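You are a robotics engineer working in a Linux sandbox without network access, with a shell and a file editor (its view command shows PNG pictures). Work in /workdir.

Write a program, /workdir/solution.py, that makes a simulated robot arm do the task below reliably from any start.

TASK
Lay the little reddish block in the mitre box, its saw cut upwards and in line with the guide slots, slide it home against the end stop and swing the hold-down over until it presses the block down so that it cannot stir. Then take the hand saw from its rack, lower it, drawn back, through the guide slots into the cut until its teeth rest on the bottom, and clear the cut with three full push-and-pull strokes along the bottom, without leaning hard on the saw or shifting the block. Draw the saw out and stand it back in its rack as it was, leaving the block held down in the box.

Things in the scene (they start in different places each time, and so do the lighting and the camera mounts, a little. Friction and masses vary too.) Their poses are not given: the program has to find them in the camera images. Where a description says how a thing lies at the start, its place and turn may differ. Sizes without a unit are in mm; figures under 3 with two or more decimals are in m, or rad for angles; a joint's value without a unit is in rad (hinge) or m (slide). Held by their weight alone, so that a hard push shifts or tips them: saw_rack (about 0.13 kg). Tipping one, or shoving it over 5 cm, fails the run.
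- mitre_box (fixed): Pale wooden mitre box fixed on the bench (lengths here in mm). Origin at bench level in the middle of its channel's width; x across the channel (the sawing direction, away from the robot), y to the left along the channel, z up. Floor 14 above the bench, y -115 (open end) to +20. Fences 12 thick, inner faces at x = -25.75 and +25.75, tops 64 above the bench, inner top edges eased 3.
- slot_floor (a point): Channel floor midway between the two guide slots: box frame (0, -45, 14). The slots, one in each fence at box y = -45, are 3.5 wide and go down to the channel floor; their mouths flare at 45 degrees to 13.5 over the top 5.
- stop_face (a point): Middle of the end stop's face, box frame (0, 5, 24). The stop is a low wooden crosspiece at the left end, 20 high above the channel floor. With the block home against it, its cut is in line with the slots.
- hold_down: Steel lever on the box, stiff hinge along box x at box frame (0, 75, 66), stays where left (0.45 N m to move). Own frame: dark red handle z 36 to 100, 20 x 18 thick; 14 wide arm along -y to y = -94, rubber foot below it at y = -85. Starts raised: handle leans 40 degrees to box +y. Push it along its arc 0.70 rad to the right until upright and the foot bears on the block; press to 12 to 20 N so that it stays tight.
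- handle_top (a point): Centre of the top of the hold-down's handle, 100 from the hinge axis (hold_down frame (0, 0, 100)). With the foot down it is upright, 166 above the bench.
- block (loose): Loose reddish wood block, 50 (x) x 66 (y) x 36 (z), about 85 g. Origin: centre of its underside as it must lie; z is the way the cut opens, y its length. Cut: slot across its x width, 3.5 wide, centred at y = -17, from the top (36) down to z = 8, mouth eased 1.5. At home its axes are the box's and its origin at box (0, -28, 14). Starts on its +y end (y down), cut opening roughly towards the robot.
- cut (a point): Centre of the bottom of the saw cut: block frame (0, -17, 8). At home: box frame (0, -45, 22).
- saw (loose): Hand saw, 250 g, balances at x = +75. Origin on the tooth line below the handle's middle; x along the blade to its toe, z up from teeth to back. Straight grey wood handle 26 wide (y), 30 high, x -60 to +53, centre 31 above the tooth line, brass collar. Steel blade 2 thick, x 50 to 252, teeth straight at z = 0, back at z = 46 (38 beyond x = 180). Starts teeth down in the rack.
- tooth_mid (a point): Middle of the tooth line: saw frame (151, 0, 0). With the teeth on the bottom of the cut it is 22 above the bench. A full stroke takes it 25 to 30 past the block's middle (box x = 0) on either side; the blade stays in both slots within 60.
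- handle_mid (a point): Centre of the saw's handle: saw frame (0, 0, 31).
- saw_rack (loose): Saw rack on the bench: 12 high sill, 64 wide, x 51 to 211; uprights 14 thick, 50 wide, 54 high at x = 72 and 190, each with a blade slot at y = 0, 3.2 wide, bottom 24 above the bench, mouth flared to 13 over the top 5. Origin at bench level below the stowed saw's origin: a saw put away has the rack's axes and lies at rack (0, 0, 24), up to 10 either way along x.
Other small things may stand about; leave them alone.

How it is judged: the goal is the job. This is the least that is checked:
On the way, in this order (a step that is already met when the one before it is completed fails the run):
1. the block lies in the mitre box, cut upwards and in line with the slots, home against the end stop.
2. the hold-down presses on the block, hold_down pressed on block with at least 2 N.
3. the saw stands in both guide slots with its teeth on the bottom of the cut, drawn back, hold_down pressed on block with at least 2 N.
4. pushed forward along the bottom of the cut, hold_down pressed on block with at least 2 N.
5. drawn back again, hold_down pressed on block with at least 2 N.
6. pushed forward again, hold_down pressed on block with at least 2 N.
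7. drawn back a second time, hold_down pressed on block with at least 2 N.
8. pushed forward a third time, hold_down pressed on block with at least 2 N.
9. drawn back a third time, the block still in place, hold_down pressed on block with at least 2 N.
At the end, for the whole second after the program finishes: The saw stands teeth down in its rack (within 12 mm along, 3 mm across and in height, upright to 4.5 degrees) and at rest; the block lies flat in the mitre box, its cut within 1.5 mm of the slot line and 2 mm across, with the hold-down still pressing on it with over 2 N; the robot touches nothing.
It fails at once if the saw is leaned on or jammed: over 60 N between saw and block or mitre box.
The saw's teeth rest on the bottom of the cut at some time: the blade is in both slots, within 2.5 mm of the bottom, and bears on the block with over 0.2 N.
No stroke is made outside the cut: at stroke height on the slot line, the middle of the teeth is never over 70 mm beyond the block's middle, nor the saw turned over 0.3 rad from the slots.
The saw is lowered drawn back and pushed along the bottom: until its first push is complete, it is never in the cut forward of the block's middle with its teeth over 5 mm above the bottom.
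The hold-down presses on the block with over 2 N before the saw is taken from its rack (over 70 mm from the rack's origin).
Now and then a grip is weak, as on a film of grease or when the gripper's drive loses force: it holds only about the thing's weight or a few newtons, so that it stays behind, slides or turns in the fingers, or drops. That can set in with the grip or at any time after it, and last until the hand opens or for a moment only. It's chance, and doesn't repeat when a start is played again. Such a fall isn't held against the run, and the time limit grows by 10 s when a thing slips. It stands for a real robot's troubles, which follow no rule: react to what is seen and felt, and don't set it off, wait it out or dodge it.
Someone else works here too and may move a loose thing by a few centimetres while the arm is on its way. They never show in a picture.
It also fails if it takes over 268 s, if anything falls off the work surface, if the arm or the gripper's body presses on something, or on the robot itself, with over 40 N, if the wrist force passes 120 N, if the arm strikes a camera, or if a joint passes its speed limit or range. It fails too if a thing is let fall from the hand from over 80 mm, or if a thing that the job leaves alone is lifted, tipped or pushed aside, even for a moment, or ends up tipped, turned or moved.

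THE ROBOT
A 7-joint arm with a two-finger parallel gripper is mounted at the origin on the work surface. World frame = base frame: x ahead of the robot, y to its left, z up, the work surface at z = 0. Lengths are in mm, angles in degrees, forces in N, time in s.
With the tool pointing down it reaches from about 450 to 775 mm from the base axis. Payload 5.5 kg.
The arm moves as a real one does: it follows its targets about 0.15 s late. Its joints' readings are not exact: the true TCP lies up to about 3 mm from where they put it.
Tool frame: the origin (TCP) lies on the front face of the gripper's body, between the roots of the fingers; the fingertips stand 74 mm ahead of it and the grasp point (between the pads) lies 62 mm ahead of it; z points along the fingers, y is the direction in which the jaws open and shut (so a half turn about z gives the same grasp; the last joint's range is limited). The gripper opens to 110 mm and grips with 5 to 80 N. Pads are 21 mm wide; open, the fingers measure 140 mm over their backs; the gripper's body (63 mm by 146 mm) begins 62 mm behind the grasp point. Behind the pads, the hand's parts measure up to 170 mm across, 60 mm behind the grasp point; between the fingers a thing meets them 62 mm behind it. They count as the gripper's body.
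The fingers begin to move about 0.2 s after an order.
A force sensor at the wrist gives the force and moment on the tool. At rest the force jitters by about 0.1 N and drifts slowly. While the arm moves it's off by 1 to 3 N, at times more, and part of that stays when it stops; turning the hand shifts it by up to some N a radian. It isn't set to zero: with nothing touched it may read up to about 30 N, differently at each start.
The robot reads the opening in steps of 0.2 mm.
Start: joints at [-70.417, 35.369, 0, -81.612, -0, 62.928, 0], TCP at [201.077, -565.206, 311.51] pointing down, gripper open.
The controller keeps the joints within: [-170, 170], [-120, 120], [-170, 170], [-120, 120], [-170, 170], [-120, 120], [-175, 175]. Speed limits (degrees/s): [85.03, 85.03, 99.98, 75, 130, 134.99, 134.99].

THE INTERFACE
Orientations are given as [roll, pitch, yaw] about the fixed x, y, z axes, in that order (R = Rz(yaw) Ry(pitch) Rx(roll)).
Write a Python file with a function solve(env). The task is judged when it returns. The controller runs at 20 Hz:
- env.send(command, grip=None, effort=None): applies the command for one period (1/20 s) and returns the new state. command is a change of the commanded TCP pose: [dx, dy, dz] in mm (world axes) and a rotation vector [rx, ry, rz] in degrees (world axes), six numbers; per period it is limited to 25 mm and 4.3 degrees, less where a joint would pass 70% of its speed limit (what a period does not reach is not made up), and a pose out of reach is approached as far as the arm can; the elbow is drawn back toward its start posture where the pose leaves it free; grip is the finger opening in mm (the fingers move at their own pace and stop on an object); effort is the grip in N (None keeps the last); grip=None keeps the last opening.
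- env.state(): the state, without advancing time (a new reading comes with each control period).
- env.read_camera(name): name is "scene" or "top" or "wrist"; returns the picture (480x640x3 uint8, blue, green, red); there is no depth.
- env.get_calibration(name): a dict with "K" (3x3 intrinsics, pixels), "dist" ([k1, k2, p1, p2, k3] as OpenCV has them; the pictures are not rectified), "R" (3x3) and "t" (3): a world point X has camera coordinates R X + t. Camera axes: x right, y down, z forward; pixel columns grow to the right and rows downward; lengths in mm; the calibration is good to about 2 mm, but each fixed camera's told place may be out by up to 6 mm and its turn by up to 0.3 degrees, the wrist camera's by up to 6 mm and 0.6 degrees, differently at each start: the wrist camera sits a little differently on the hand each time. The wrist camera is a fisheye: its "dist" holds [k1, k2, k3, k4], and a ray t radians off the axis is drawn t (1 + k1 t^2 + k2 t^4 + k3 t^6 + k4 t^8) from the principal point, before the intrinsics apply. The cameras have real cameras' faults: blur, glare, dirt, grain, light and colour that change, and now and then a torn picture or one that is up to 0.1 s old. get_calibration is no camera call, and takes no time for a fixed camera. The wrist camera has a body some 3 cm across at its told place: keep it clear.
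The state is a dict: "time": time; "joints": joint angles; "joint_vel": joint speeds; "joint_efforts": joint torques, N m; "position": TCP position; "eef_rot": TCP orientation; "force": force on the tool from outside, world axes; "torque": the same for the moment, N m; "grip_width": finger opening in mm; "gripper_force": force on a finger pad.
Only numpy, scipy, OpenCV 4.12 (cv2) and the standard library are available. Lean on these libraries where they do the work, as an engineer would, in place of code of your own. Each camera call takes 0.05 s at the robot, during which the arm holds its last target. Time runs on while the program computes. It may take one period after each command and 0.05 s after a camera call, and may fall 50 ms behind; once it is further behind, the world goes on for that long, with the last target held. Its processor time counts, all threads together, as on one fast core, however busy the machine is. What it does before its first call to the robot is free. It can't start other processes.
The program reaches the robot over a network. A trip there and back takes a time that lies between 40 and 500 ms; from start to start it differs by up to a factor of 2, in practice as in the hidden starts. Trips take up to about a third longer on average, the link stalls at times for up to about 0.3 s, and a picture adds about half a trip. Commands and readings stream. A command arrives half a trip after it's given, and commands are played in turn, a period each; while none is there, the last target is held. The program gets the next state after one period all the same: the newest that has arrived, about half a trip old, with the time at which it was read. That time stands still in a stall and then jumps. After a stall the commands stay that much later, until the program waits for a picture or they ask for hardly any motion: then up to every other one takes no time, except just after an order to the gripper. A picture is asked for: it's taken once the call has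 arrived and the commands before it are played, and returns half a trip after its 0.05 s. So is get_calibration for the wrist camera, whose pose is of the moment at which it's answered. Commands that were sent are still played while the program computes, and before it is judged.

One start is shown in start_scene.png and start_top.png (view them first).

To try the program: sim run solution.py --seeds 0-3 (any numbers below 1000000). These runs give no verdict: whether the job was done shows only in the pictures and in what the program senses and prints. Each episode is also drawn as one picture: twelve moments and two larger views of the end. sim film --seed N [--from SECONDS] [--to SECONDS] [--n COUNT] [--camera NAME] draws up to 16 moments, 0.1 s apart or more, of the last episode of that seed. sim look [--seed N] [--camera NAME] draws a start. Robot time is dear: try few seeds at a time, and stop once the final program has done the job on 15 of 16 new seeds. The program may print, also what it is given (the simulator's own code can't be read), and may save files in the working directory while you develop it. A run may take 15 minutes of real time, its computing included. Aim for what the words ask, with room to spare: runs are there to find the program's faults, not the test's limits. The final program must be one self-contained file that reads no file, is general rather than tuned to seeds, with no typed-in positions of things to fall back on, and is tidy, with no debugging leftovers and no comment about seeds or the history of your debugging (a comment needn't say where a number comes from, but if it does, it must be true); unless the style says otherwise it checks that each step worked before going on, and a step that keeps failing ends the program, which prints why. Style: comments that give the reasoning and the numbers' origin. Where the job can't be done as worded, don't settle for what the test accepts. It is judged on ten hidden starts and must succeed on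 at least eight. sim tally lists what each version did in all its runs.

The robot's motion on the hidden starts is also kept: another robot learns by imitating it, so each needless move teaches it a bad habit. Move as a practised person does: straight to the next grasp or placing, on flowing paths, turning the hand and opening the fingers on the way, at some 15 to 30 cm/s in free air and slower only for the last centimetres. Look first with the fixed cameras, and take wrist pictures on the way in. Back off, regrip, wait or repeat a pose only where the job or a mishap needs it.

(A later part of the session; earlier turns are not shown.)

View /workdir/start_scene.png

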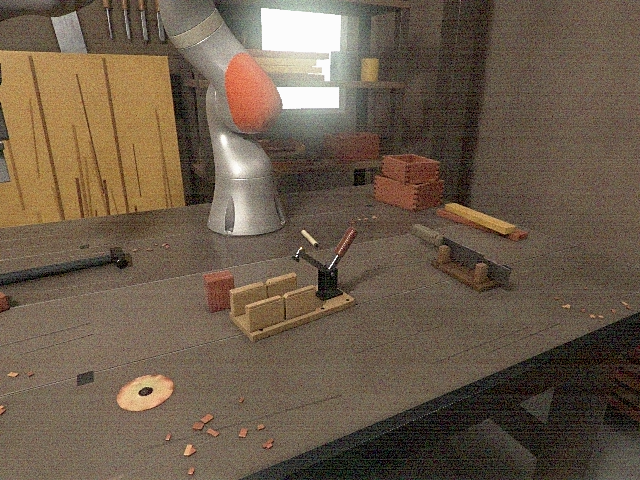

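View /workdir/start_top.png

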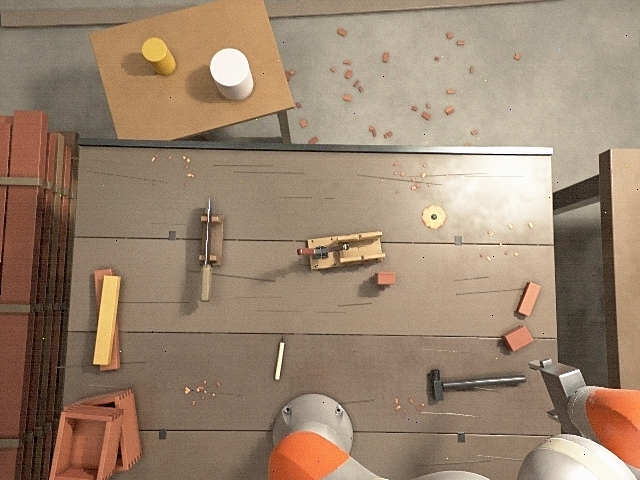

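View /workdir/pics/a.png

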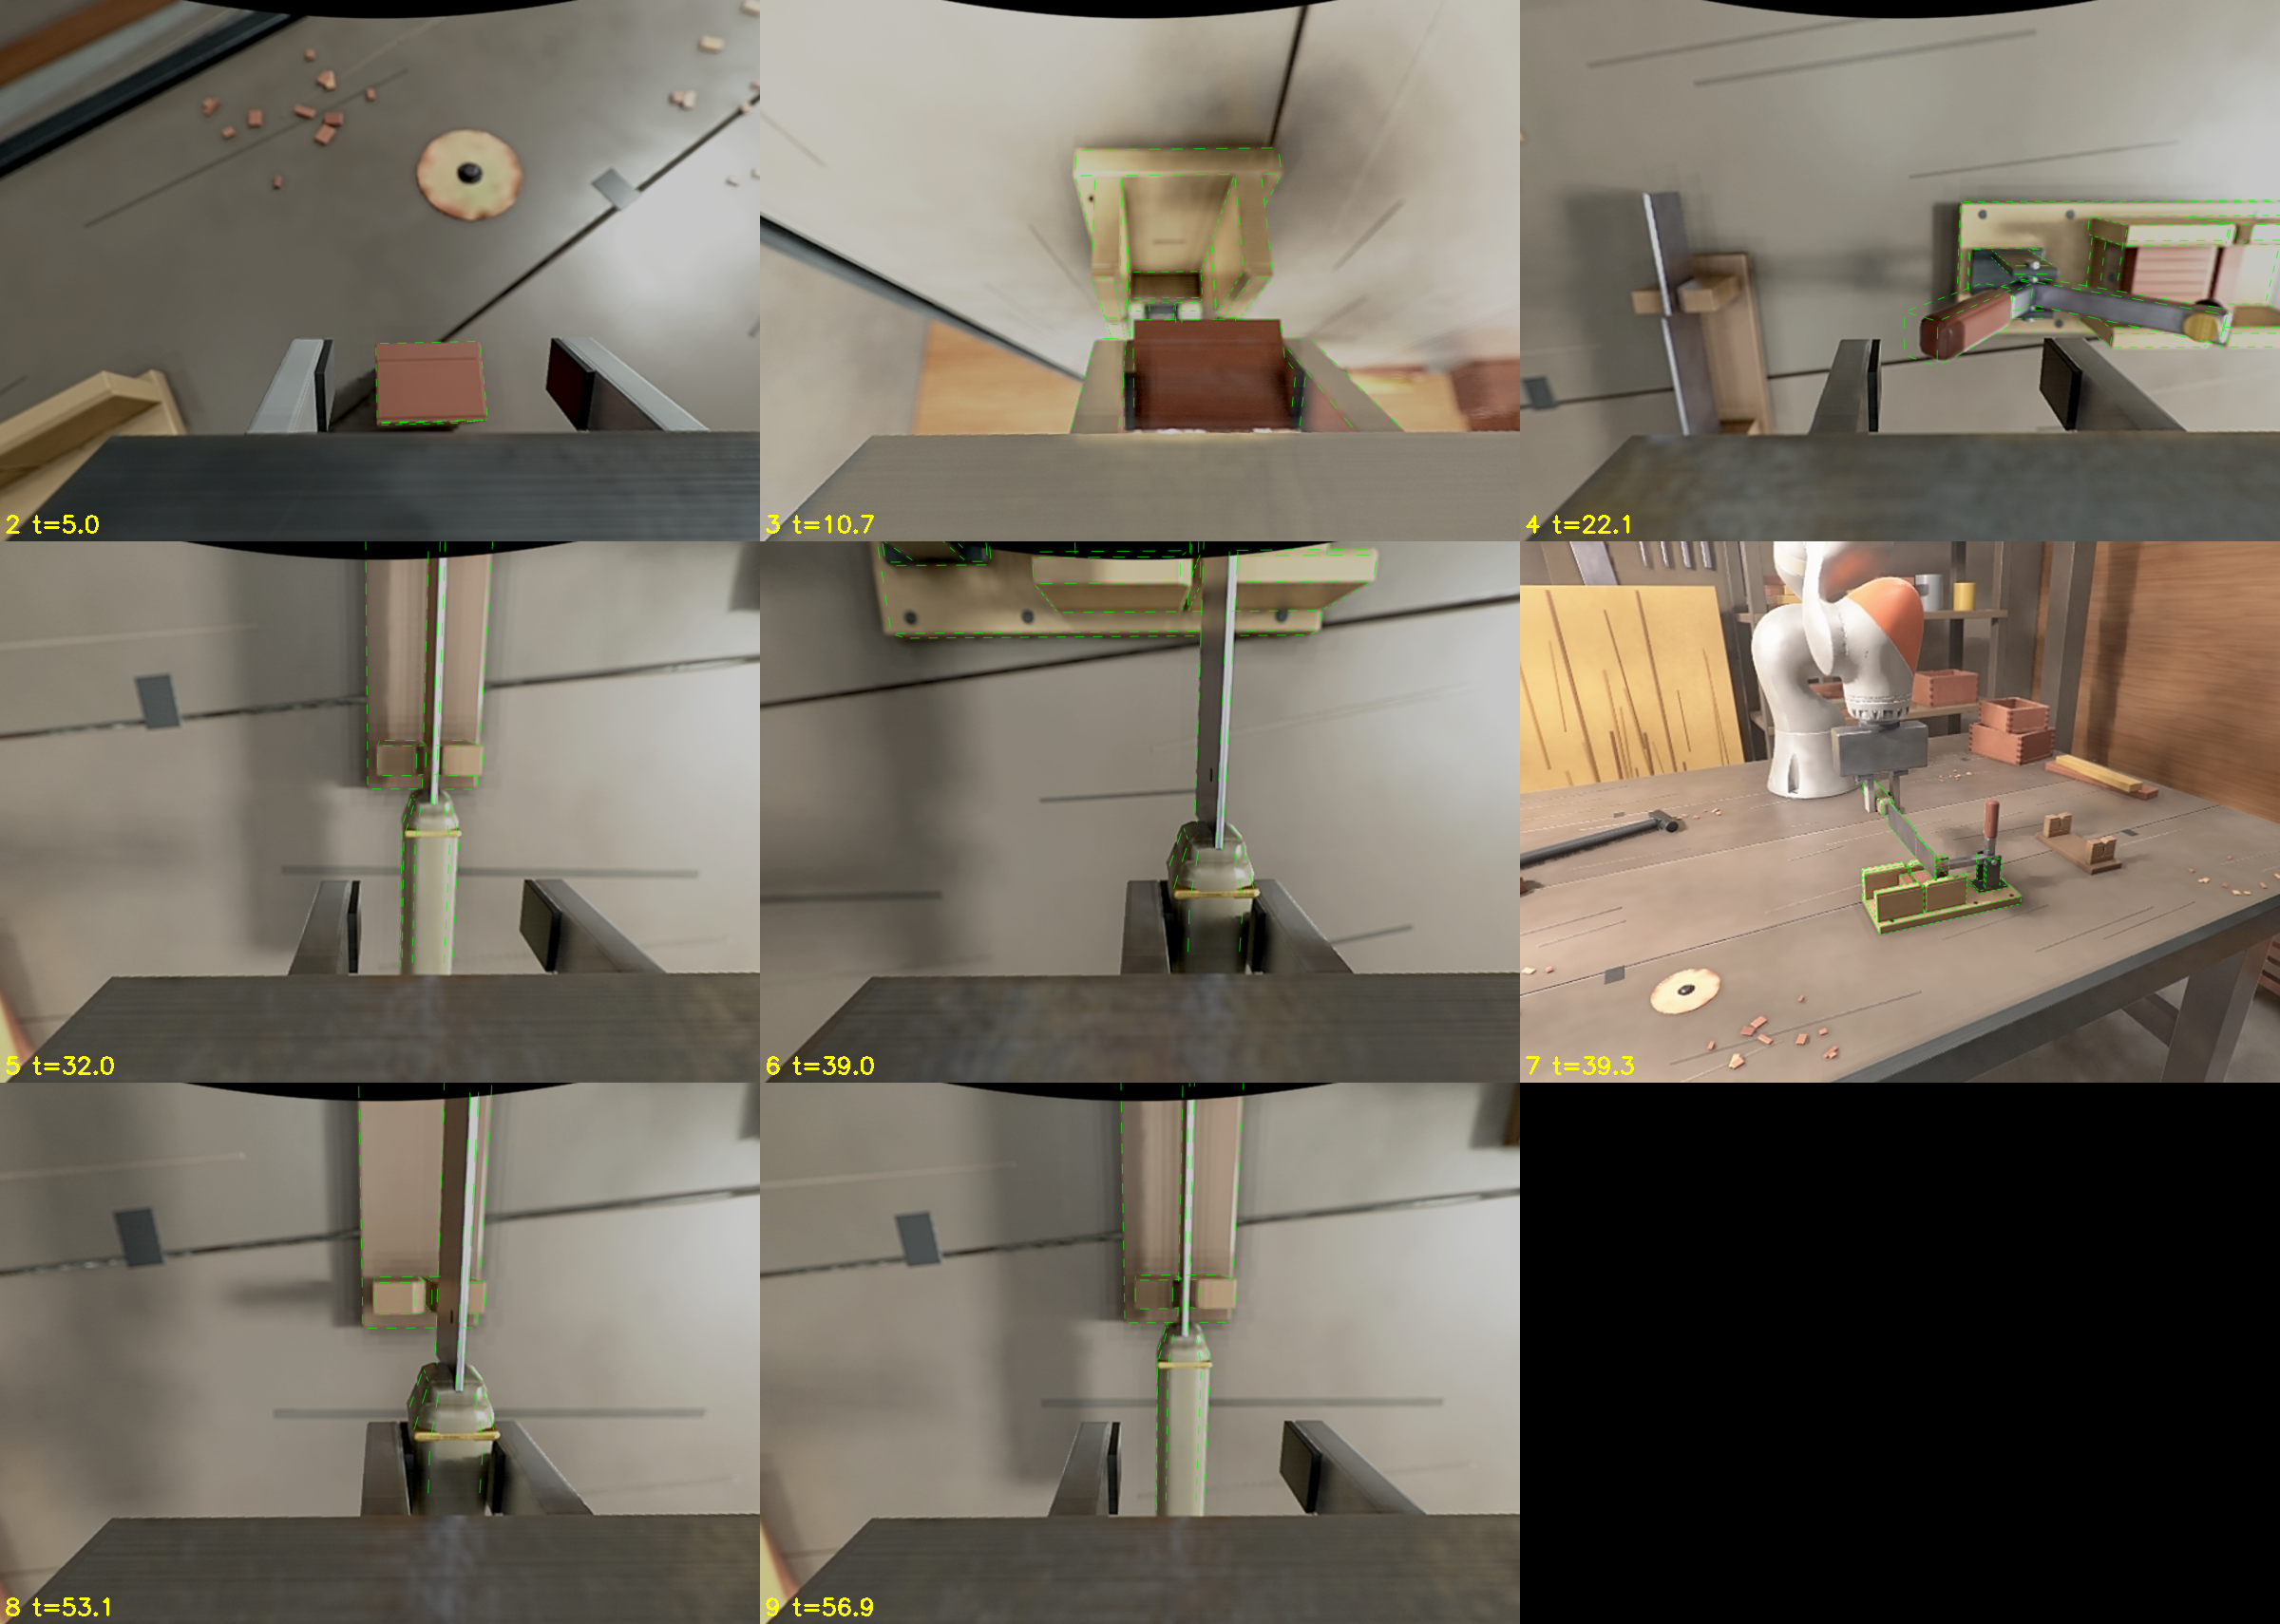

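```bash
cd /workdir; python3 tr.py 4 5.5 17.2 3; echo; python3 tr.py 4 22.1 29.6 4; echo; python3 tr.py 4 32.6 55.6 3
```

View /workdir/pics/film_28_4.png

```text
5.58 [ -39.09 -250.57   79.55] [ -41.97 -248.5   110.81] [0. 0. 0.] [0. 0. 0.] 80.0 0 
5.71 [ -39.01 -250.63   67.35] [ -40.4  -249.65   96.88] [ 0.1 -0.5  0.1] [0.02 0.01 0.01] 80.0 0 
5.88 [ -39.01 -250.63   59.27] [ -39.26 -250.51   79.94] [-0.4 -1.1 -1.5] [0.01 0.03 0.  ] 80.0 0 
6.03 [ -39.01 -250.63   58.01] [ -39.04 -250.59   67.89] [-0.1 -0.6 -1.4] [0.02 0.04 0.01] 80.0 0 0
6.17 [ -39.01 -250.63   58.01] [ -39.12 -250.62   60.67] [-0.3 -0.4 -2.1] [ 0.01  0.05 -0.02] 80.0 0 
6.33 [ -39.01 -250.63   58.01] [ -39.09 -250.62   58.34] [-0.3 -0.7 -0.9] [0.03 0.02 0.  ] 80.0 0 
6.47 [ -39.01 -250.63   58.01] [ -39.06 -250.63   58.03] [-0.5 -0.9 -0.7] [ 0.    0.01 -0.01] 60.2 0 
6.62 [ -39.01 -250.63   58.01] [ -39.01 -250.64   58.05] [-0.6 -0.5  0.6] [-0.06 -0.   -0.02] 49.8 40 
6.78 [ -39.01 -250.63   58.81] [ -39.01 -250.62   58.03] [-0.8 -0.5  0.5] [-0.03  0.01 -0.  ] 49.8 40 
6.92 [ -38.96 -250.46   67.54] [ -38.98 -250.66   58.08] [-0.5 -0.8 -0.2] [-0.02  0.02 -0.01] 49.8 40 
7.08 [ -38.19 -248.17   81.98] [ -39.18 -250.57   59.54] [-0.5 -0.9 -2.5] [ 0.08  0.16 -0.02] 49.8 40 
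7.22 [ -36.32 -242.56   90.91] [ -39.07 -250.11   68.03] [-0.7 -0.9 -2.9] [ 0.05  0.15 -0.01] 49.8 40 
7.38 [ -33.99 -235.59   97.82] [ -38.21 -247.46   80.34] [-0.9 -0.9 -2.2] [-0.    0.14 -0.  ] 49.8 40 
7.52 [ -31.19 -227.21  106.06] [ -36.74 -242.6    88.62] [-1.3 -0.9 -2. ] [-0.05  0.11  0.01] 49.8 40 
7.67 [ -27.51 -216.18  116.93] [ -34.47 -235.55   96.16] [ 0.   0.4 -1.9] [-0.2   0.08  0.02] 49.8 40 
7.83 [ -23.19 -203.26  129.22] [ -31.7  -227.3   104.33] [-0.2 -0.9 -2.7] [-0.36  0.01  0.03] 49.8 40 
7.97 [ -18.78 -190.05  135.7 ] [ -28.09 -216.73  114.84] [-1.3  0.2 -3.6] [-0.54 -0.04  0.03] 49.8 40 
8.12 [ -14.37 -176.84  131.87] [ -24.   -204.92  125.74] [-0.3 -0.9 -2.6] [-0.75 -0.18  0.04] 49.8 40 
8.26 [  -9.96 -163.65  124.59] [ -19.65 -192.35  132.37] [-0.1  0.1 -0.6] [-0.94 -0.27  0.07] 49.8 40 
8.43 [  -5.62 -150.65  117.35] [ -14.55 -177.37  130.31] [-2.5 -0.6 -2.4] [-1.2  -0.34  0.08] 49.8 40 
8.57 [  -1.86 -139.41  111.1 ] [ -10.03 -163.94  124.03] [-2.2 -1.2 -3.5] [-1.45 -0.48  0.13] 49.8 40 
8.72 [  -0.16 -134.33  108.27] [  -5.55 -150.97  117.19] [-0.5  0.2 -2.8] [-1.64 -0.56  0.12] 49.8 40 
8.88 [  -0.   -133.85  108.  ] [  -2.03 -140.35  111.35] [-0.1 -0.1 -3.3] [-1.76 -0.67  0.12] 49.8 40 
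9.03 [  -0.   -133.85  108.  ] [  -0.47 -135.26  108.48] [-0.6  0.2 -3.7] [-1.87 -0.7   0.15] 49.8 40 
9.18 [  -0.   -133.85  108.  ] [  -0.14 -134.13  107.94] [-0.9 -0.  -2.4] [-1.86 -0.71  0.15] 49.8 40 
9.32 [  -0.   -133.85  108.  ] [  -0.05 -133.92  107.96] [-0.9 -0.2 -2.2] [-1.83 -0.69  0.16] 49.8 40 
9.47 [  -0.   -133.85  108.  ] [  -0.03 -133.91  107.94] [-1.  -0.2 -2.5] [-1.86 -0.69  0.15] 49.8 40 
9.62 [  -0.   -133.85  108.  ] [  -0.02 -133.89  107.96] [-0.9 -0.1 -2.2] [-1.85 -0.71  0.16] 49.8 40 
9.78 [  -0.   -133.85  108.  ] [  -0.05 -133.87  107.92] [-1.  -0.3 -2.4] [-1.84 -0.71  0.16] 49.8 40 
9.93 [  -0.   -133.85  108.  ] [  -0.02 -133.86  107.94] [-0.9 -0.1 -2.3] [-1.84 -0.69  0.15] 49.8 40 
10.07 [  -0.   -133.85  108.  ] [  -0.03 -133.86  107.94] [-0.9 -0.2 -2.4] [-1.85 -0.69  0.18] 49.8 40 
10.22 [  -0.   -133.85  108.  ] [  -0.02 -133.9   107.94] [-0.9 -0.3 -2.4] [-1.81 -0.72  0.15] 49.8 40 
10.38 [  -0.   -133.85  108.  ] [  -0.03 -133.85  107.95] [-0.9 -0.2 -2.3] [-1.84 -0.71  0.17] 49.8 40 
10.90 [  -5.17 -132.09  105.89] [  -5.67 -131.99  107.46] [-1.1 -0.2 -2.4] [-1.83 -0.7   0.17] 49.8 40 
11.05 [  -1.76 -133.25   94.09] [  -5.69 -131.95  107.42] [-1.1 -0.2 -2.3] [-1.84 -0.67  0.17] 49.8 40 
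11.22 [  -0.01 -133.84   85.71] [  -4.85 -132.24  105.03] [-1.7 -0.1 -1. ] [-1.75 -0.66  0.18] 49.8 40 
11.38 [   0.02 -133.85   81.87] [  -1.96 -133.17   94.62] [-1.9  0.6 -3. ] [-1.83 -0.7   0.15] 49.8 40 
11.53 [   0.02 -133.85   77.44] [  -0.43 -133.67   86.94] [-0.7 -0.1 -3.8] [-1.86 -0.72  0.14] 49.8 40 
11.68 [   0.02 -133.85   67.9 ] [  -0.06 -133.84   82.07] [-0.6 -0.  -2.8] [-1.83 -0.69  0.14] 49.8 40 
11.83 [   0.02 -133.85   55.92] [   0.04 -133.91   77.02] [-1.1 -0.4 -2.1] [-1.77 -0.7   0.15] 49.8 40 
11.96 [   0.02 -133.86   44.15] [   0.07 -133.87   69.63] [-0.8 -0.4 -1.5] [-1.82 -0.7   0.16] 49.8 40 
12.13 [   0.02 -133.86   36.86] [   0.04 -133.86   56.28] [-0.8 -0.  -2.6] [-1.83 -0.7   0.16] 49.8 40 
12.28 [   0.02 -133.86   34.29] [   0.02 -133.91   45.55] [-0.5  0.4 -3.1] [-1.87 -0.7   0.15] 49.8 40 
12.43 [   0.02 -133.86   33.81] [  -0.05 -133.86   37.73] [-1.2 -0.5 -3.1] [-1.85 -0.68  0.15] 49.8 40 60
12.57 [   0.02 -133.86   33.81] [  -0.01 -133.83   34.91] [-1.  -0.1 -2.9] [-1.84 -0.69  0.17] 49.8 40 
12.73 [   0.02 -133.86   33.81] [  -0.03 -133.87   33.9 ] [-0.8 -0.  -2.7] [-1.84 -0.71  0.15] 49.8 40 
12.88 [   0.02 -133.86   33.81] [  -0.   -133.88   33.82] [-0.8 -0.  -1.4] [-1.66 -0.7   0.16] 57.9 0 
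13.03 [   0.02 -138.54   34.07] [  -0.   -133.88   33.8 ] [-1.  -0.2 -1.3] [-1.64 -0.7   0.17] 60.0 0 
13.17 [   0.02 -154.51   34.97] [  -0.02 -134.03   33.82] [-1.   0.3 -1.5] [-1.6  -0.71  0.16] 60.0 0 
13.33 [   0.02 -163.56   35.47] [  -0.   -139.86   34.21] [-2.1  1.5 -1.1] [-1.6  -0.71  0.18] 60.0 0 
13.47 [   0.02 -163.91   35.49] [   0.05 -152.03   34.81] [-0.5 -0.8 -1.4] [-1.66 -0.71  0.17] 60.0 0 
13.63 [   0.02 -163.91   35.49] [   0.03 -161.93   35.34] [-1.1 -0.3 -1.5] [-1.68 -0.68  0.16] 60.0 0 
13.78 [   0.02 -163.91   35.49] [   0.02 -163.62   35.47] [-0.9  0.  -1.5] [-1.66 -0.68  0.16] 60.0 0 
13.93 [   0.02 -163.91   35.49] [  -0.01 -163.88   35.47] [-0.8  0.3 -1.5] [-1.64 -0.71  0.14] 21.4 0 
14.08 [   0.02 -163.34   35.49] [  -0.01 -163.89   35.49] [-0.6  0.1 -1.5] [-1.62 -0.72  0.16] 6.7 0 
14.22 [   0.02 -158.77   35.49] [   0.   -163.92   35.5 ] [-0.9  0.  -1.6] [-1.64 -0.7   0.15] 6.1 0 
14.38 [   0.02 -149.02   35.49] [  -0.03 -162.88   35.48] [-0.9 -0.4 -1.3] [-1.65 -0.7   0.14] 5.9 0 
14.53 [   0.02 -135.66   35.49] [   0.   -158.76   35.45] [-0.7 -0.9 -0.8] [-1.65 -0.69  0.16] 5.9 0 
14.68 [   0.02 -122.16   35.49] [   0.05 -149.48   35.47] [-1.3 -0.6 -1.8] [-1.72 -0.7   0.17] 5.9 0 
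14.83 [   0.02 -108.66   35.49] [   0.06 -136.14   35.44] [-0.9 -1.  -1.6] [-1.7  -0.7   0.16] 5.9 0 
14.97 [  0.02 -95.16  35.49] [   0.07 -123.51   35.47] [-0.7 -0.6 -2. ] [-1.73 -0.72  0.15] 5.9 0 
15.13 [  0.02 -83.65  35.49] [   0.06 -109.27   35.49] [-0.3 -0.  -2.5] [-1.73 -0.7   0.16] 5.9 0 
15.28 [  0.02 -80.86  35.49] [  0.05 -95.81  35.46] [-0.7 -1.1 -1.6] [-1.73 -0.7   0.16] 5.9 0 
15.44 [  0.02 -80.26  35.49] [  0.02 -84.87  35.51] [-1.1  0.5 -1.2] [-1.71 -0.71  0.16] 5.9 0 
15.58 [  0.02 -79.66  35.49] [  0.01 -81.42  35.51] [-0.8 -0.6 -1.6] [-1.69 -0.72  0.17] 5.9 0 
15.73 [  0.02 -79.06  35.49] [ -0.01 -80.44  35.49] [-0.8 -0.9 -1.6] [-1.71 -0.72  0.16] 5.9 0 
15.88 [  0.02 -78.46  35.49] [ -0.01 -79.75  35.48] [-0.9 -1.3 -1.1] [-1.68 -0.7   0.15] 5.9 0 
15.98 [  0.02 -77.86  35.49] [ -0.03 -79.31  35.47] [-1.  -0.9 -1.5] [-1.69 -0.72  0.14] 5.9 0 
16.16 [  0.02 -77.26  35.49] [  0.02 -78.62  35.51] [-0.9 -0.8 -1.5] [-1.68 -0.71  0.15] 5.9 0 
16.33 [  0.02 -76.66  35.49] [ -0.03 -77.98  35.47] [-1.1 -1.1 -1.7] [-1.7  -0.69  0.17] 5.9 0 
16.49 [  0.02 -76.06  35.49] [  0.13 -77.65  35.48] [-1.1 -6.6 -0.1] [-2.07 -0.69  0.14] 5.9 3 
16.63 [  0.02 -76.24  35.69] [  0.16 -77.45  35.48] [ -2.5 -12.5   1.8] [-2.4  -0.53  0.44] 5.9 6 
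16.78 [  0.02 -80.2   40.06] [  0.18 -77.32  35.44] [ -4.3 -18.7   3.8] [-2.75 -0.34  0.74] 5.9 9 
16.93 [  0.02 -87.31  58.01] [  0.08 -77.71  36.01] [-0.9 -4.7 -2.3] [-2.22 -0.69  0.16] 5.9 2 
17.08 [  0.02 -91.53  85.16] [ -0.13 -81.45  43.38] [-0.7  0.3 -3.1] [-1.71 -0.7   0.16] 5.9 0 

22.33 [ -0.45 127.54 169.46] [ -0.55 128.08 175.31] [0. 0. 0.] [0. 0. 0.] 60.0 0 
22.54 [ -0.12 124.76 142.63] [ -0.47 127.93 173.44] [0.1 0.5 1.1] [-0.01  0.03 -0.  ] 60.0 0 
22.73 [ -0.   117.12 133.63] [ -0.18 126.33 156.39] [-0.3 -0.1  1.4] [ 0.01 -0.01 -0.  ] 60.0 0 
22.92 [  0.   106.62 141.08] [ -0.24 122.07 137.66] [ 0.4  0.2 -1.7] [0.02 0.   0.  ] 60.0 0 
23.13 [  0.    95.03 148.88] [ -0.13 112.65 137.37] [-1.9 10.6  2.9] [2.01 0.33 0.05] 60.0 5 
23.33 [  0.    82.46 154.98] [ -0.03 102.46 145.28] [-2.4 12.2  7.4] [2.5  0.51 0.09] 60.2 6 
23.52 [  0.    69.17 159.3 ] [  0.09  90.57 151.92] [-1.1  8.9  5.9] [1.85 0.16 0.03] 60.2 4 
23.73 [  0.    59.73 161.3 ] [  0.16  76.96 157.39] [0.1 6.4 5.7] [1.41 0.08 0.01] 60.2 3 
23.90 [  0.    59.05 161.42] [  0.15  66.21 160.23] [0.2 5.3 4. ] [1.15 0.08 0.02] 60.0 3 
24.12 [  0.    58.7  161.47] [  0.09  60.18 161.45] [0.6 4.3 2.8] [ 0.93 -0.09 -0.02] 60.0 2 
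24.34 [  0.    58.35 161.51] [  0.1   59.28 161.59] [0.4 4.4 3. ] [ 0.97 -0.07 -0.02] 60.0 2 
24.52 [  0.    58.01 161.56] [  0.09  59.   161.68] [0.3 4.8 3.1] [ 0.96 -0.06 -0.02] 60.0 2 
24.73 [  0.    57.66 161.6 ] [  0.07  58.63 161.71] [0.5 4.8 3.2] [ 0.98 -0.07 -0.04] 60.0 2 
24.93 [  0.    57.31 161.65] [  0.09  58.29 161.8 ] [0.2 4.7 3.2] [ 0.96 -0.07 -0.  ] 60.0 2 
25.12 [  0.    56.96 161.69] [  0.09  57.97 161.81] [0.5 4.7 3.5] [ 0.99 -0.06 -0.01] 60.0 2 
25.33 [  0.    56.61 161.73] [  0.1   57.6  161.87] [0.3 4.7 3.4] [ 0.97 -0.06 -0.03] 60.0 2 
25.51 [  0.    56.27 161.77] [  0.1   57.32 161.92] [0.2 4.6 3.5] [ 0.99 -0.04  0.01] 60.0 2 
25.73 [  0.    55.92 161.81] [  0.08  56.86 161.94] [0.1 4.7 3.4] [ 0.98 -0.05 -0.01] 60.0 2 
25.92 [  0.    55.57 161.85] [  0.1   56.6  162.01] [0.3 4.9 3.7] [ 0.98 -0.05 -0.01] 60.0 2 
26.14 [  0.    55.22 161.88] [  0.08  56.16 162.  ] [0.5 5.1 3.2] [ 0.96 -0.06 -0.  ] 60.0 2 
26.33 [  0.    54.87 161.92] [  0.08  55.83 162.04] [0.2 4.7 3.2] [ 0.96 -0.04 -0.02] 60.0 2 
26.52 [  0.    54.52 161.95] [  0.09  55.47 162.08] [0.2 4.6 3.3] [ 0.97 -0.02  0.  ] 60.0 2 
26.72 [  0.    54.17 161.98] [  0.07  55.15 162.12] [0.1 4.7 3.7] [ 0.97 -0.04 -0.  ] 60.0 2 
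26.90 [  0.    53.83 162.02] [  0.09  54.86 162.15] [-0.1  4.9  3.4] [ 0.96 -0.05  0.  ] 60.0 2 
27.12 [  0.    53.48 162.05] [  0.06  54.48 162.18] [-0.   5.   3.5] [ 0.98 -0.04 -0.01] 60.0 2 
27.34 [  0.    53.13 162.07] [  0.1   54.08 162.22] [0.4 4.7 3.3] [ 0.97 -0.06 -0.01] 60.0 2 
27.53 [  0.    52.78 162.1 ] [  0.08  53.77 162.21] [0.3 4.8 3.6] [ 0.96 -0.07 -0.01] 60.0 2 
27.71 [  0.    52.43 162.13] [  0.09  53.42 162.23] [0.8 5.3 3.2] [ 1.09 -0.09 -0.  ] 60.0 3 
27.93 [  0.    52.08 162.15] [  0.1   53.3  162.29] [1.  8.6 2.6] [ 1.64 -0.18 -0.03] 60.2 4 
28.12 [  0.    51.73 162.18] [  0.09  53.18 162.3 ] [ 1.4 11.4  1.3] [ 2.11 -0.26 -0.05] 60.2 6 
28.32 [  0.    51.38 162.2 ] [  0.12  53.06 162.34] [ 1.9 14.2  0.5] [ 2.64 -0.33 -0.04] 60.2 7 
28.53 [  0.    51.2  162.21] [  0.06  52.96 162.32] [ 2.4 17.1 -0.7] [ 3.19 -0.43 -0.09] 60.2 8 
28.73 [  0.    51.2  162.21] [  0.09  52.91 162.33] [ 2.7 19.1 -1.3] [ 3.58 -0.5  -0.08] 60.2 10 
28.93 [  0.    51.2  162.21] [  0.09  52.95 162.31] [ 2.5 20.1 -1.4] [ 3.77 -0.48 -0.12] 60.2 10 
29.13 [  0.    51.2  162.21] [  0.12  52.94 162.39] [ 2.5 20.1 -1.2] [ 3.8  -0.48 -0.1 ] 60.2 10 
29.32 [  0.    52.02 162.21] [  0.08  52.95 162.32] [ 2.7 19.9 -1.3] [ 3.76 -0.46 -0.11] 60.2 10 
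29.53 [ -0.05  57.92 168.58] [  0.06  52.99 162.32] [ 2.2 16.7 -0.3] [ 3.15 -0.4  -0.08] 60.2 8 

32.73 [-175.04  288.75   72.71] [-174.32  288.64  104.11] [0. 0. 0.] [0. 0. 0.] 60.0 0 
32.89 [-175.04  288.75   61.23] [-174.92  288.74   86.55] [-0.9 -0.8 -1.2] [-0.    0.   -0.01] 60.0 0 
33.04 [-175.04  288.76   55.47] [-175.11  288.75   73.39] [-0.5 -1.1 -0.6] [-0.01 -0.02  0.01] 60.0 0 
33.18 [-175.04  288.76   55.05] [-175.15  288.79   62.81] [-0.8 -0.1 -0.9] [-0.01  0.    0.02] 60.0 0 
33.34 [-175.04  288.76   55.05] [-175.18  288.71   56.5 ] [-0.6 -0.4 -0.6] [0.01 0.01 0.01] 60.0 0 
33.47 [-175.04  288.76   55.05] [-175.13  288.72   55.3 ] [-0.5 -0.4 -0.8] [0.01 0.   0.02] 60.0 0 
33.64 [-175.04  288.76   55.05] [-175.06  288.78   55.1 ] [ 1.3 -0.3 -0.1] [ 0.09 -0.18  0.05] 25.7 80 
33.79 [-175.04  288.76   55.05] [-175.03  288.77   55.06] [-0.2 -0.2 -0.3] [ 0.07 -0.01  0.01] 25.7 80 
33.84 [-175.04  288.76   56.32] [-175.04  288.8    55.09] [-0.2 -0.2 -0.3] [ 0.07 -0.02  0.02] 25.7 80 
34.08 [-175.04  288.75   63.82] [-175.04  288.78   55.11] [-0.2 -0.4 -0.6] [ 0.07 -0.02  0.01] 25.7 80 
34.23 [-175.04  288.75   78.29] [-175.07  288.79   55.16] [ 0.  -0.2 -1.4] [ 0.06 -0.06  0.04] 25.7 80 
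34.38 [-175.04  288.74  102.23] [-175.23  288.6    56.4 ] [-0.7 -0.9 -4.2] [-0.    0.19 -0.  ] 25.7 80 
34.52 [-175.05  288.73  139.18] [-175.19  288.61   62.6 ] [-0.7 -1.5 -4.1] [-0.01  0.19  0.01] 25.7 80 
34.68 [-175.02  288.18  180.51] [-175.2   288.67   76.69] [-0.1 -0.3 -4.5] [-0.    0.19  0.  ] 25.7 80 
34.83 [-174.47  278.17  212.49] [-175.13  288.68   99.57] [-1.7  0.  -5.5] [-0.01  0.19  0.02] 25.7 80 
34.99 [-172.79  247.95  224.23] [-174.86  288.85  136.35] [-0.2 -1.2 -3. ] [-0.02  0.19  0.03] 25.7 80 
35.14 [-170.5   206.83  225.04] [-174.6   287.87  176.  ] [-1.4  1.5 -2.1] [0.09 0.18 0.01] 25.7 80 
35.27 [-168.17  164.89  225.03] [-174.21  279.39  204.74] [-0.9  1.5 -2.1] [0.16 0.18 0.01] 25.7 80 
35.44 [-165.84  122.96  225.03] [-172.38  249.36  221.58] [-1.2  0.1 -1.5] [0.09 0.17 0.02] 25.7 80 
35.58 [-163.51   81.02  225.02] [-170.38  214.81  224.45] [-0.9  1.  -4.1] [ 0.03  0.2  -0.  ] 25.7 80 
35.72 [-161.18   39.09  225.01] [-168.16  175.61  224.98] [-0.3 -0.4 -3.9] [-0.01  0.18 -0.01] 25.7 80 
35.88 [-158.89   -2.19  224.35] [-165.62  129.07  225.06] [ 0.1 -1.8 -3.2] [-0.    0.18  0.01] 25.7 80 
36.04 [-157.15  -33.37  213.57] [-163.2    84.75  225.01] [ 0.4 -0.8 -3.4] [0.02 0.2  0.02] 25.7 80 
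36.18 [-156.54  -44.33  182.57] [-161.03   45.18  224.99] [-0.2  0.  -3.4] [-0.01  0.19 -0.02] 25.7 80 
36.33 [-156.5   -45.01  145.04] [-158.76    4.39  223.86] [-0.8 -0.8 -2.5] [-0.09  0.16 -0.01] 25.7 80 
36.49 [-156.5   -45.    124.42] [-157.06  -28.53  212.43] [-0.6 -2.9 -1. ] [-0.18  0.16 -0.01] 25.7 80 
36.64 [-156.5  -45.   121. ] [-156.32  -41.82  184.  ] [-1.5 -1.5 -1.4] [-0.1   0.18  0.  ] 25.7 80 
36.79 [-156.5  -45.   121. ] [-156.46  -44.58  149.61] [-1.1 -0.1 -4.1] [-0.02  0.21  0.01] 25.7 80 
36.94 [-156.5  -45.   121. ] [-156.82  -44.95  128.28] [-0.9 -0.6 -5.4] [ 0.01  0.22 -0.  ] 25.7 80 
37.08 [-156.5  -45.   121. ] [-156.89  -44.99  122.28] [-0.1 -0.2 -4.7] [-0.01  0.2   0.01] 25.7 80 
37.23 [-156.5  -45.   121. ] [-156.76  -44.96  121.05] [-0.9 -0.5 -3.9] [-0.03  0.19 -0.  ] 25.7 80 
37.27 [-156.5  -45.   121. ] [-156.72  -44.99  121.02] [-0.8 -0.5 -3.7] [-0.   0.2  0. ] 25.7 80 
37.54 [-156.5  -45.   121. ] [-156.67  -44.97  120.9 ] [-0.5 -0.3 -3.7] [-0.01  0.18  0.01] 25.7 80 
37.70 [-156.5  -45.   121. ] [-156.65  -44.99  120.9 ] [-0.6 -0.4 -3.8] [-0.    0.19  0.01] 25.7 80 
37.83 [-156.5  -45.   121. ] [-156.69  -44.96  120.89] [-0.7 -0.5 -3.7] [-0.    0.2  -0.01] 25.7 80 
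37.99 [-156.5  -45.   121. ] [-156.67  -45.01  120.92] [-0.6 -0.6 -4. ] [0.  0.2 0. ] 25.7 80 
38.13 [-156.5  -45.   121. ] [-156.62  -45.01  120.94] [-0.6 -0.6 -3.8] [0.   0.2  0.01] 25.7 80 
38.28 [-156.5  -45.   121. ] [-156.67  -45.    120.88] [-0.6 -0.6 -3.6] [-0.01  0.2   0.02] 25.7 80 
38.44 [-156.5  -45.   121. ] [-156.62  -45.    120.94] [-0.5 -0.5 -3.9] [-0.    0.2   0.01] 25.7 80 
38.59 [-156.5  -45.   121. ] [-156.65  -45.02  120.92] [-0.4 -0.7 -3.6] [-0.02  0.2   0.01] 25.7 80 
39.48 [-156.3   -44.49  119.63] [-156.43  -44.46  120.95] [-0.6 -0.3 -3.8] [-0.02  0.2   0.  ] 25.7 80 
39.64 [-156.77  -44.71  108.66] [-156.38  -44.44  120.85] [-0.2 -0.3 -3.5] [0.01 0.17 0.02] 25.7 80 
39.79 [-157.18  -44.89   97.92] [-156.48  -44.56  117.39] [-1.  -0.1 -4.1] [-0.    0.19 -0.01] 25.7 80 
39.94 [-157.22  -44.91   93.54] [-156.86  -44.67  108.38] [-0.7 -0.2 -3.3] [-0.01  0.19 -0.  ] 25.7 80 
40.08 [-157.22  -44.91   89.79] [-157.34  -44.81   99.81] [-1.3 -0.  -3.9] [0.01 0.16 0.01] 25.7 80 
40.19 [-157.22  -44.91   86.04] [-157.39  -44.87   95.31] [-0.9 -0.4 -3.9] [0.   0.15 0.  ] 25.7 80 
40.39 [-157.22  -44.91   82.29] [-157.38  -44.92   89.9 ] [-0.5 -0.5 -3.4] [-0.    0.17  0.01] 25.7 80 
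40.52 [-157.22  -44.91   78.54] [-157.41  -44.94   87.52] [-0.7 -1.  -3.2] [0.01 0.15 0.  ] 25.7 80 
40.69 [-157.22  -44.91   74.15] [-157.36  -44.94   83.73] [-0.5 -0.3 -3.2] [0.01 0.16 0.01] 25.7 80 
40.81 [-157.22  -44.91   68.34] [-157.38  -44.94   80.87] [-0.9 -0.7 -3.6] [-0.02  0.15 -0.01] 25.7 80 
40.98 [-157.22  -44.91   62.34] [-157.36  -44.86   76.18] [-0.5 -0.3 -2.5] [0.02 0.17 0.01] 25.7 80 
41.15 [-157.22  -44.91   57.5 ] [-157.4   -44.91   70.37] [-1.3 -0.3 -3.6] [0.   0.16 0.  ] 25.7 80 
41.29 [-157.22  -44.91   56.53] [-157.38  -44.9    64.82] [-0.1 -0.6 -3.2] [-0.01  0.17 -0.01] 25.7 80 
41.43 [-157.22  -44.91   56.29] [-157.4   -44.88   59.7 ] [-0.8 -0.8 -3.7] [-0.    0.19 -0.02] 25.7 80 
41.58 [-157.22  -44.91   55.93] [-157.41  -44.91   57.04] [-0.7 -0.6 -3.7] [0.   0.16 0.  ] 25.7 80 
41.75 [-157.22  -44.91   55.57] [-157.38  -44.91   56.29] [-0.7 -0.7 -3.1] [-0.    0.15 -0.01] 25.7 80 
41.89 [-157.22  -44.91   55.21] [-157.37  -44.92   55.89] [-0.3 -0.8 -3.2] [-0.    0.17 -0.01] 25.7 80 
42.04 [-157.22  -44.91   54.85] [-157.39  -44.94   55.52] [-0.6 -0.9 -3.3] [-0.02  0.16 -0.  ] 25.7 80 
42.18 [-157.22  -44.91   54.49] [-157.38  -44.91   55.18] [-0.6 -0.7 -3.3] [0.02 0.16 0.  ] 25.7 80 
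42.35 [-157.22  -44.91   54.13] [-157.35  -44.93   54.81] [-0.5 -0.8 -2.9] [0.   0.15 0.01] 25.7 80 
42.47 [-157.22  -44.91   53.77] [-157.41  -44.88   54.49] [-0.7 -0.6 -3. ] [-0.01  0.16  0.02] 25.7 80 
42.63 [-157.22  -44.91   53.41] [-157.35  -44.91   54.13] [-0.9 -0.8 -1.8] [-0.01  0.06  0.01] 25.7 80 
42.78 [-157.22  -44.91   53.05] [-157.33  -44.9    53.79] [-1.4 -0.8 -0.9] [-0.01 -0.01  0.01] 25.7 80 
42.93 [-154.48  -44.91   49.74] [-157.31  -44.95   53.45] [-2.2 -0.7  0.7] [-0.03 -0.06 -0.  ] 25.7 80 
43.09 [-144.99  -44.91   50.34] [-157.09  -44.92   51.89] [-4.9 -0.1  5.2] [-0.   -0.09  0.01] 25.7 80 
43.24 [-134.51  -44.91   51.01] [-154.16  -44.94   50.17] [-6.4 -1.2  5.4] [-0.11  0.03 -0.06] 25.7 80 
43.39 [-124.03  -44.91   51.67] [-145.71  -44.95   50.4 ] [-5.7 -1.4  6.1] [-0.08  0.04 -0.05] 25.7 80 
43.53 [-113.55  -44.91   52.33] [-136.17  -44.95   50.93] [-4.4 -1.3  4.5] [-0.06  0.12 -0.01] 25.7 80 
43.68 [-105.94  -44.91   52.9 ] [-125.75  -44.93   51.52] [-3.3 -0.6  1.6] [-0.05  0.19 -0.01] 25.7 80 
43.83 [-111.86  -44.91   53.05] [-115.3   -44.95   52.16] [ 0.1 -0.4 -2.4] [0.01 0.17 0.01] 25.7 80 
43.99 [-122.36  -44.91   53.05] [-108.11  -44.93   52.68] [ 1.3 -0.7 -3.6] [0.   0.04 0.02] 25.7 80 
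44.14 [-132.86  -44.91   53.05] [-112.25  -44.91   52.87] [ 0.7 -0.4 -3.1] [0.01 0.13 0.03] 25.7 80 
44.26 [-143.36  -44.91   53.05] [-119.44  -44.93   52.95] [-0.9 -1.  -4.5] [0.03 0.16 0.01] 25.7 80 
44.45 [-152.62  -44.91   53.05] [-132.56  -44.84   53.01] [-0.6 -0.8 -3.6] [-0.    0.18  0.01] 25.7 80 
44.59 [-149.9   -44.91   53.05] [-142.45  -44.9    53.  ] [ 0.4 -0.9 -2.7] [0.   0.17 0.02] 25.7 80 
44.75 [-139.58  -44.91   53.05] [-151.06  -44.87   53.01] [-1.9 -0.4 -3.3] [-0.    0.26  0.01] 25.7 80 
44.89 [-129.08  -44.91   53.05] [-149.22  -44.94   53.  ] [-1.6 -0.1 -3.5] [ 0.    0.23 -0.  ] 25.7 80 
45.04 [-118.58  -44.91   53.05] [-140.47  -44.91   52.95] [-1.2 -0.3 -3.3] [ 0.03  0.16 -0.01] 25.7 80 
45.18 [-108.39  -44.91   53.05] [-130.79  -44.91   52.94] [-0.8 -0.6 -3.5] [-0.01  0.18  0.02] 25.7 80 
45.34 [-107.51  -44.91   53.05] [-119.71  -44.96   52.9 ] [-0.5 -1.  -3.2] [ 0.01  0.16 -0.01] 25.7 80 
45.49 [-117.36  -44.91   53.05] [-110.19  -44.96   52.91] [ 0.4 -0.4 -3.5] [0.   0.08 0.01] 25.7 80 
45.63 [-127.86  -44.91   53.05] [-108.86  -44.95   52.89] [ 0.1 -0.6 -3.2] [-0.01  0.08  0.01] 25.7 80 
45.79 [-138.36  -44.91   53.05] [-116.94  -44.89   52.95] [-0.5 -1.  -3.4] [-0.01  0.16  0.01] 25.7 80 
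45.94 [-148.81  -44.91   53.05] [-127.04  -44.87   52.97] [-0.6 -0.3 -2.7] [ 0.02  0.17 -0.  ] 25.7 80 
46.08 [-153.28  -44.91   53.05] [-136.31  -44.88   52.99] [-1.1 -0.4 -2.8] [ 0.01  0.18 -0.  ] 25.7 80 
46.24 [-144.58  -44.91   53.05] [-147.63  -44.89   52.98] [-1.9 -0.7 -3. ] [-0.02  0.2   0.  ] 25.7 80 
46.39 [-134.08  -44.91   53.05] [-151.54  -44.92   53.02] [-2.1 -0.8 -3.3] [-0.01  0.29 -0.01] 25.7 80 
46.54 [-123.58  -44.91   53.05] [-145.02  -44.93   53.  ] [-1.  -0.4 -3. ] [0.02 0.18 0.01] 25.7 80 
46.69 [-113.08  -44.91   53.05] [-135.15  -44.96   52.91] [-0.9  0.1 -3.4] [0.01 0.16 0.01] 25.7 80 
46.84 [-105.94  -44.91   53.05] [-124.7   -44.93   52.94] [ 0.1 -0.4 -3.5] [-0.01  0.18  0.01] 25.7 80 
46.98 [-112.36  -44.91   53.05] [-114.9   -44.92   52.92] [ 0.1 -1.1 -3.2] [ 0.    0.14 -0.01] 25.7 80 
47.15 [-122.86  -44.91   53.05] [-108.1   -44.94   52.92] [ 0.8 -1.1 -3.4] [-0.02  0.07 -0.  ] 25.7 80 
47.27 [-133.36  -44.91   53.05] [-111.32  -44.88   52.93] [-0.1 -1.  -3.4] [-0.01  0.1  -0.  ] 25.7 80 
47.44 [-143.86  -44.91   53.05] [-122.14  -44.89   52.98] [-0.3 -0.1 -4. ] [ 0.02  0.16 -0.01] 25.7 80 
47.58 [-153.62  -44.91   53.05] [-128.75  -44.89   53.  ] [-0.7 -0.2 -3.6] [0.01 0.12 0.03] 25.7 80 
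47.75 [-157.16  -44.91   53.05] [-137.51  -44.89   53.  ] [ 0.5 -1.3 -3.4] [-0.01  0.17 -0.01] 25.7 80 
47.89 [-157.22  -44.91   53.46] [-147.    -44.87   53.  ] [-0.8  0.1 -2.8] [ 0.01  0.18 -0.  ] 25.7 80 
48.04 [-157.22  -44.91   58.43] [-154.58  -44.85   52.99] [-1.6 -0.3 -3. ] [-0.    0.21 -0.01] 25.7 80 
48.19 [-157.22  -44.92   70.62] [-156.93  -44.91   53.31] [-1.1 -0.5 -4. ] [-0.01  0.21 -0.  ] 25.7 80 
48.34 [-157.22  -44.92   85.68] [-157.37  -44.92   56.64] [-0.4 -0.7 -4.4] [0.01 0.15 0.  ] 25.7 80 
48.48 [-157.19  -44.91  105.73] [-157.37  -44.94   64.9 ] [ 0.5 -0.1 -4.2] [ 0.01  0.14 -0.01] 25.7 80 
48.64 [-157.07  -44.84  138.79] [-157.34  -44.9    80.19] [-1.1 -0.2 -4.4] [ 0.01  0.15 -0.01] 25.7 80 
48.77 [-156.93  -44.27  179.57] [-157.26  -44.96   94.77] [ 0.  -1.9 -4.7] [0.02 0.17 0.01] 25.7 80 
48.94 [-157.33  -34.59  211.95] [-156.98  -44.88  126.79] [ 0.8 -0.2 -4.8] [0.02 0.16 0.01] 25.7 80 
49.08 [-158.95   -4.75  224.06] [-156.6   -44.53  160.24] [ 0.9  0.4 -4.1] [-0.    0.17  0.01] 25.7 80 
49.24 [-161.25   36.31  224.88] [-156.6   -38.03  199.64] [-0.7 -3.  -2. ] [-0.15  0.16 -0.01] 25.7 80 
49.38 [-163.59   78.25  224.84] [-157.62  -18.7   217.61] [-1.  -2.5 -1.4] [-0.14  0.14  0.01] 25.7 80 
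49.53 [-165.94  120.18  224.79] [-159.71   19.36  223.88] [ 1.5 -2.7 -3.2] [-0.05  0.16 -0.02] 25.7 80 
49.68 [-168.29  162.12  224.74] [-162.01   60.44  224.72] [ 0.8 -1.1 -5.3] [-0.01  0.16 -0.  ] 25.7 80 
49.84 [-170.64  204.05  224.69] [-164.58  104.65  224.7 ] [-1.8 -0.9 -3.2] [ 0.    0.18 -0.02] 25.7 80 
49.99 [-172.95  245.41  224.07] [-166.88  146.49  224.73] [-1.  -1.3 -3.9] [-0.01  0.16 -0.02] 25.7 80 
50.14 [-174.73  277.14  213.81] [-169.27  188.4   224.64] [-1.2 -1.7 -5.5] [0.01 0.16 0.02] 25.7 80 
50.28 [-175.37  288.67  183.32] [-171.45  227.67  224.24] [-2.   0.8 -2.4] [0.03 0.16 0.  ] 25.7 80 
50.44 [-175.4   289.46  144.53] [-173.72  265.23  217.34] [-0.2  1.1 -1.9] [0.15 0.15 0.01] 25.7 80 
50.60 [-175.4   289.47  120.24] [-175.04  284.56  192.16] [-0.4  1.3 -1.7] [0.15 0.15 0.01] 25.7 80 
50.72 [-175.4   289.47  114.69] [-175.35  288.49  164.36] [-1.4 -0.5 -4. ] [0.04 0.18 0.  ] 25.7 80 
50.89 [-175.4   289.47  114.59] [-175.68  289.3   129.39] [-0.3 -0.1 -5.8] [-0.02  0.18  0.  ] 25.7 80 
51.03 [-175.4   289.47  114.59] [-175.74  289.28  117.57] [ 0.  -0.7 -4.3] [ 0.01  0.17 -0.01] 25.7 80 
51.19 [-175.4   289.47  114.59] [-175.68  289.39  114.83] [-0.  -0.2 -3.6] [0.02 0.15 0.01] 25.7 80 
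51.33 [-175.4   289.47  114.59] [-175.54  289.39  114.55] [-0.2 -0.4 -3.4] [0.02 0.15 0.01] 25.7 80 
51.49 [-175.4   289.47  114.59] [-175.55  289.39  114.47] [-0.1 -0.2 -3.6] [ 0.02  0.14 -0.  ] 25.7 80 
51.64 [-175.4   289.47  114.59] [-175.53  289.38  114.45] [-0.  -0.4 -3.6] [0.02 0.14 0.01] 25.7 80 
51.77 [-175.4   289.47  114.59] [-175.52  289.41  114.48] [-0.2 -0.3 -3.5] [ 0.01  0.14 -0.01] 25.7 80 
51.94 [-175.4   289.47  114.59] [-175.52  289.41  114.49] [-0.2 -0.4 -3.2] [ 0.02  0.17 -0.02] 25.7 80 
52.09 [-175.4   289.47  114.59] [-175.53  289.36  114.45] [-0.2 -0.4 -3.5] [ 0.02  0.16 -0.  ] 25.7 80 
52.22 [-175.4   289.47  114.59] [-175.51  289.38  114.49] [-0.  -0.4 -3.4] [-0.    0.16 -0.01] 25.7 80 
52.39 [-175.4   289.47  114.59] [-175.54  289.39  114.45] [-0.  -0.4 -3.4] [0.01 0.16 0.01] 25.7 80 
52.54 [-175.4   289.47  114.59] [-175.52  289.44  114.51] [-0.1 -0.4 -3.5] [ 0.    0.18 -0.  ] 25.7 80 
52.66 [-175.4   289.47  114.59] [-175.51  289.4   114.46] [-0.1 -0.4 -3.4] [0.02 0.15 0.01] 25.7 80 
53.32 [-175.38  289.48  114.31] [-175.54  289.4   114.42] [-0.1 -0.3 -3.3] [0.01 0.17 0.01] 25.7 80 
53.42 [-175.35  289.54  106.81] [-175.5   289.43  114.5 ] [ 0.2 -0.5 -3.5] [ 0.03  0.15 -0.  ] 25.7 80 
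53.61 [-175.29  289.65   93.14] [-175.45  289.49  113.14] [ 0.2  0.2 -1.7] [ 0.02  0.16 -0.01] 25.7 80 
53.77 [-175.28  289.69   86.47] [-175.4   289.55  103.91] [-0.5 -0.7 -4.3] [0.   0.14 0.01] 25.7 80 
53.91 [-175.28  289.69   82.72] [-175.48  289.53   93.65] [-0.5 -0.7 -3.6] [0.01 0.16 0.01] 25.7 80 
54.05 [-175.28  289.69   78.93] [-175.5   289.6    87.31] [-0.6 -0.9 -3.8] [-0.    0.18 -0.01] 25.7 80 
54.21 [-175.27  289.69   73.66] [-175.44  289.61   82.84] [-0.4 -0.4 -3.8] [-0.    0.16  0.  ] 25.7 80 
54.36 [-175.27  289.7    66.34] [-175.4   289.61   78.84] [-0.7 -0.5 -3.5] [-0.    0.17  0.  ] 25.7 80 
54.51 [-175.27  289.7    59.69] [-175.41  289.66   73.46] [-0.5 -0.6 -3.3] [-0.01  0.15 -0.01] 25.7 80 
54.64 [-175.27  289.7    56.45] [-175.38  289.58   67.27] [-1.  -0.4 -3.2] [-0.01  0.16  0.01] 25.7 80 
54.78 [-175.27  289.7    55.18] [-175.45  289.59   61.1 ] [-1.  -0.6 -3.8] [ 0.    0.17 -0.01] 25.7 80 
54.97 [-175.27  289.7    55.1 ] [-175.51  289.61   56.61] [-1.1 -0.6 -3.3] [0.   0.15 0.  ] 25.7 80 
55.10 [-175.27  289.7    55.1 ] [-175.42  289.58   55.35] [-0.4 -0.5 -3.6] [-0.    0.18  0.  ] 25.7 80 
55.24 [-175.27  289.7    55.1 ] [-175.39  289.65   55.08] [-0.6 -0.4 -3.4] [ 0.    0.16 -0.02] 25.7 80 
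55.41 [-175.27  289.7    55.29] [-175.32  289.69   55.08] [-0.6 -0.2 -0.6] [ 0.01 -0.01 -0.01] 54.9 0 
55.57 [-175.27  289.7    62.36] [-175.27  289.67   55.11] [-0.5 -0.3 -0.5] [ 0.02 -0.01  0.01] 59.8 0
```

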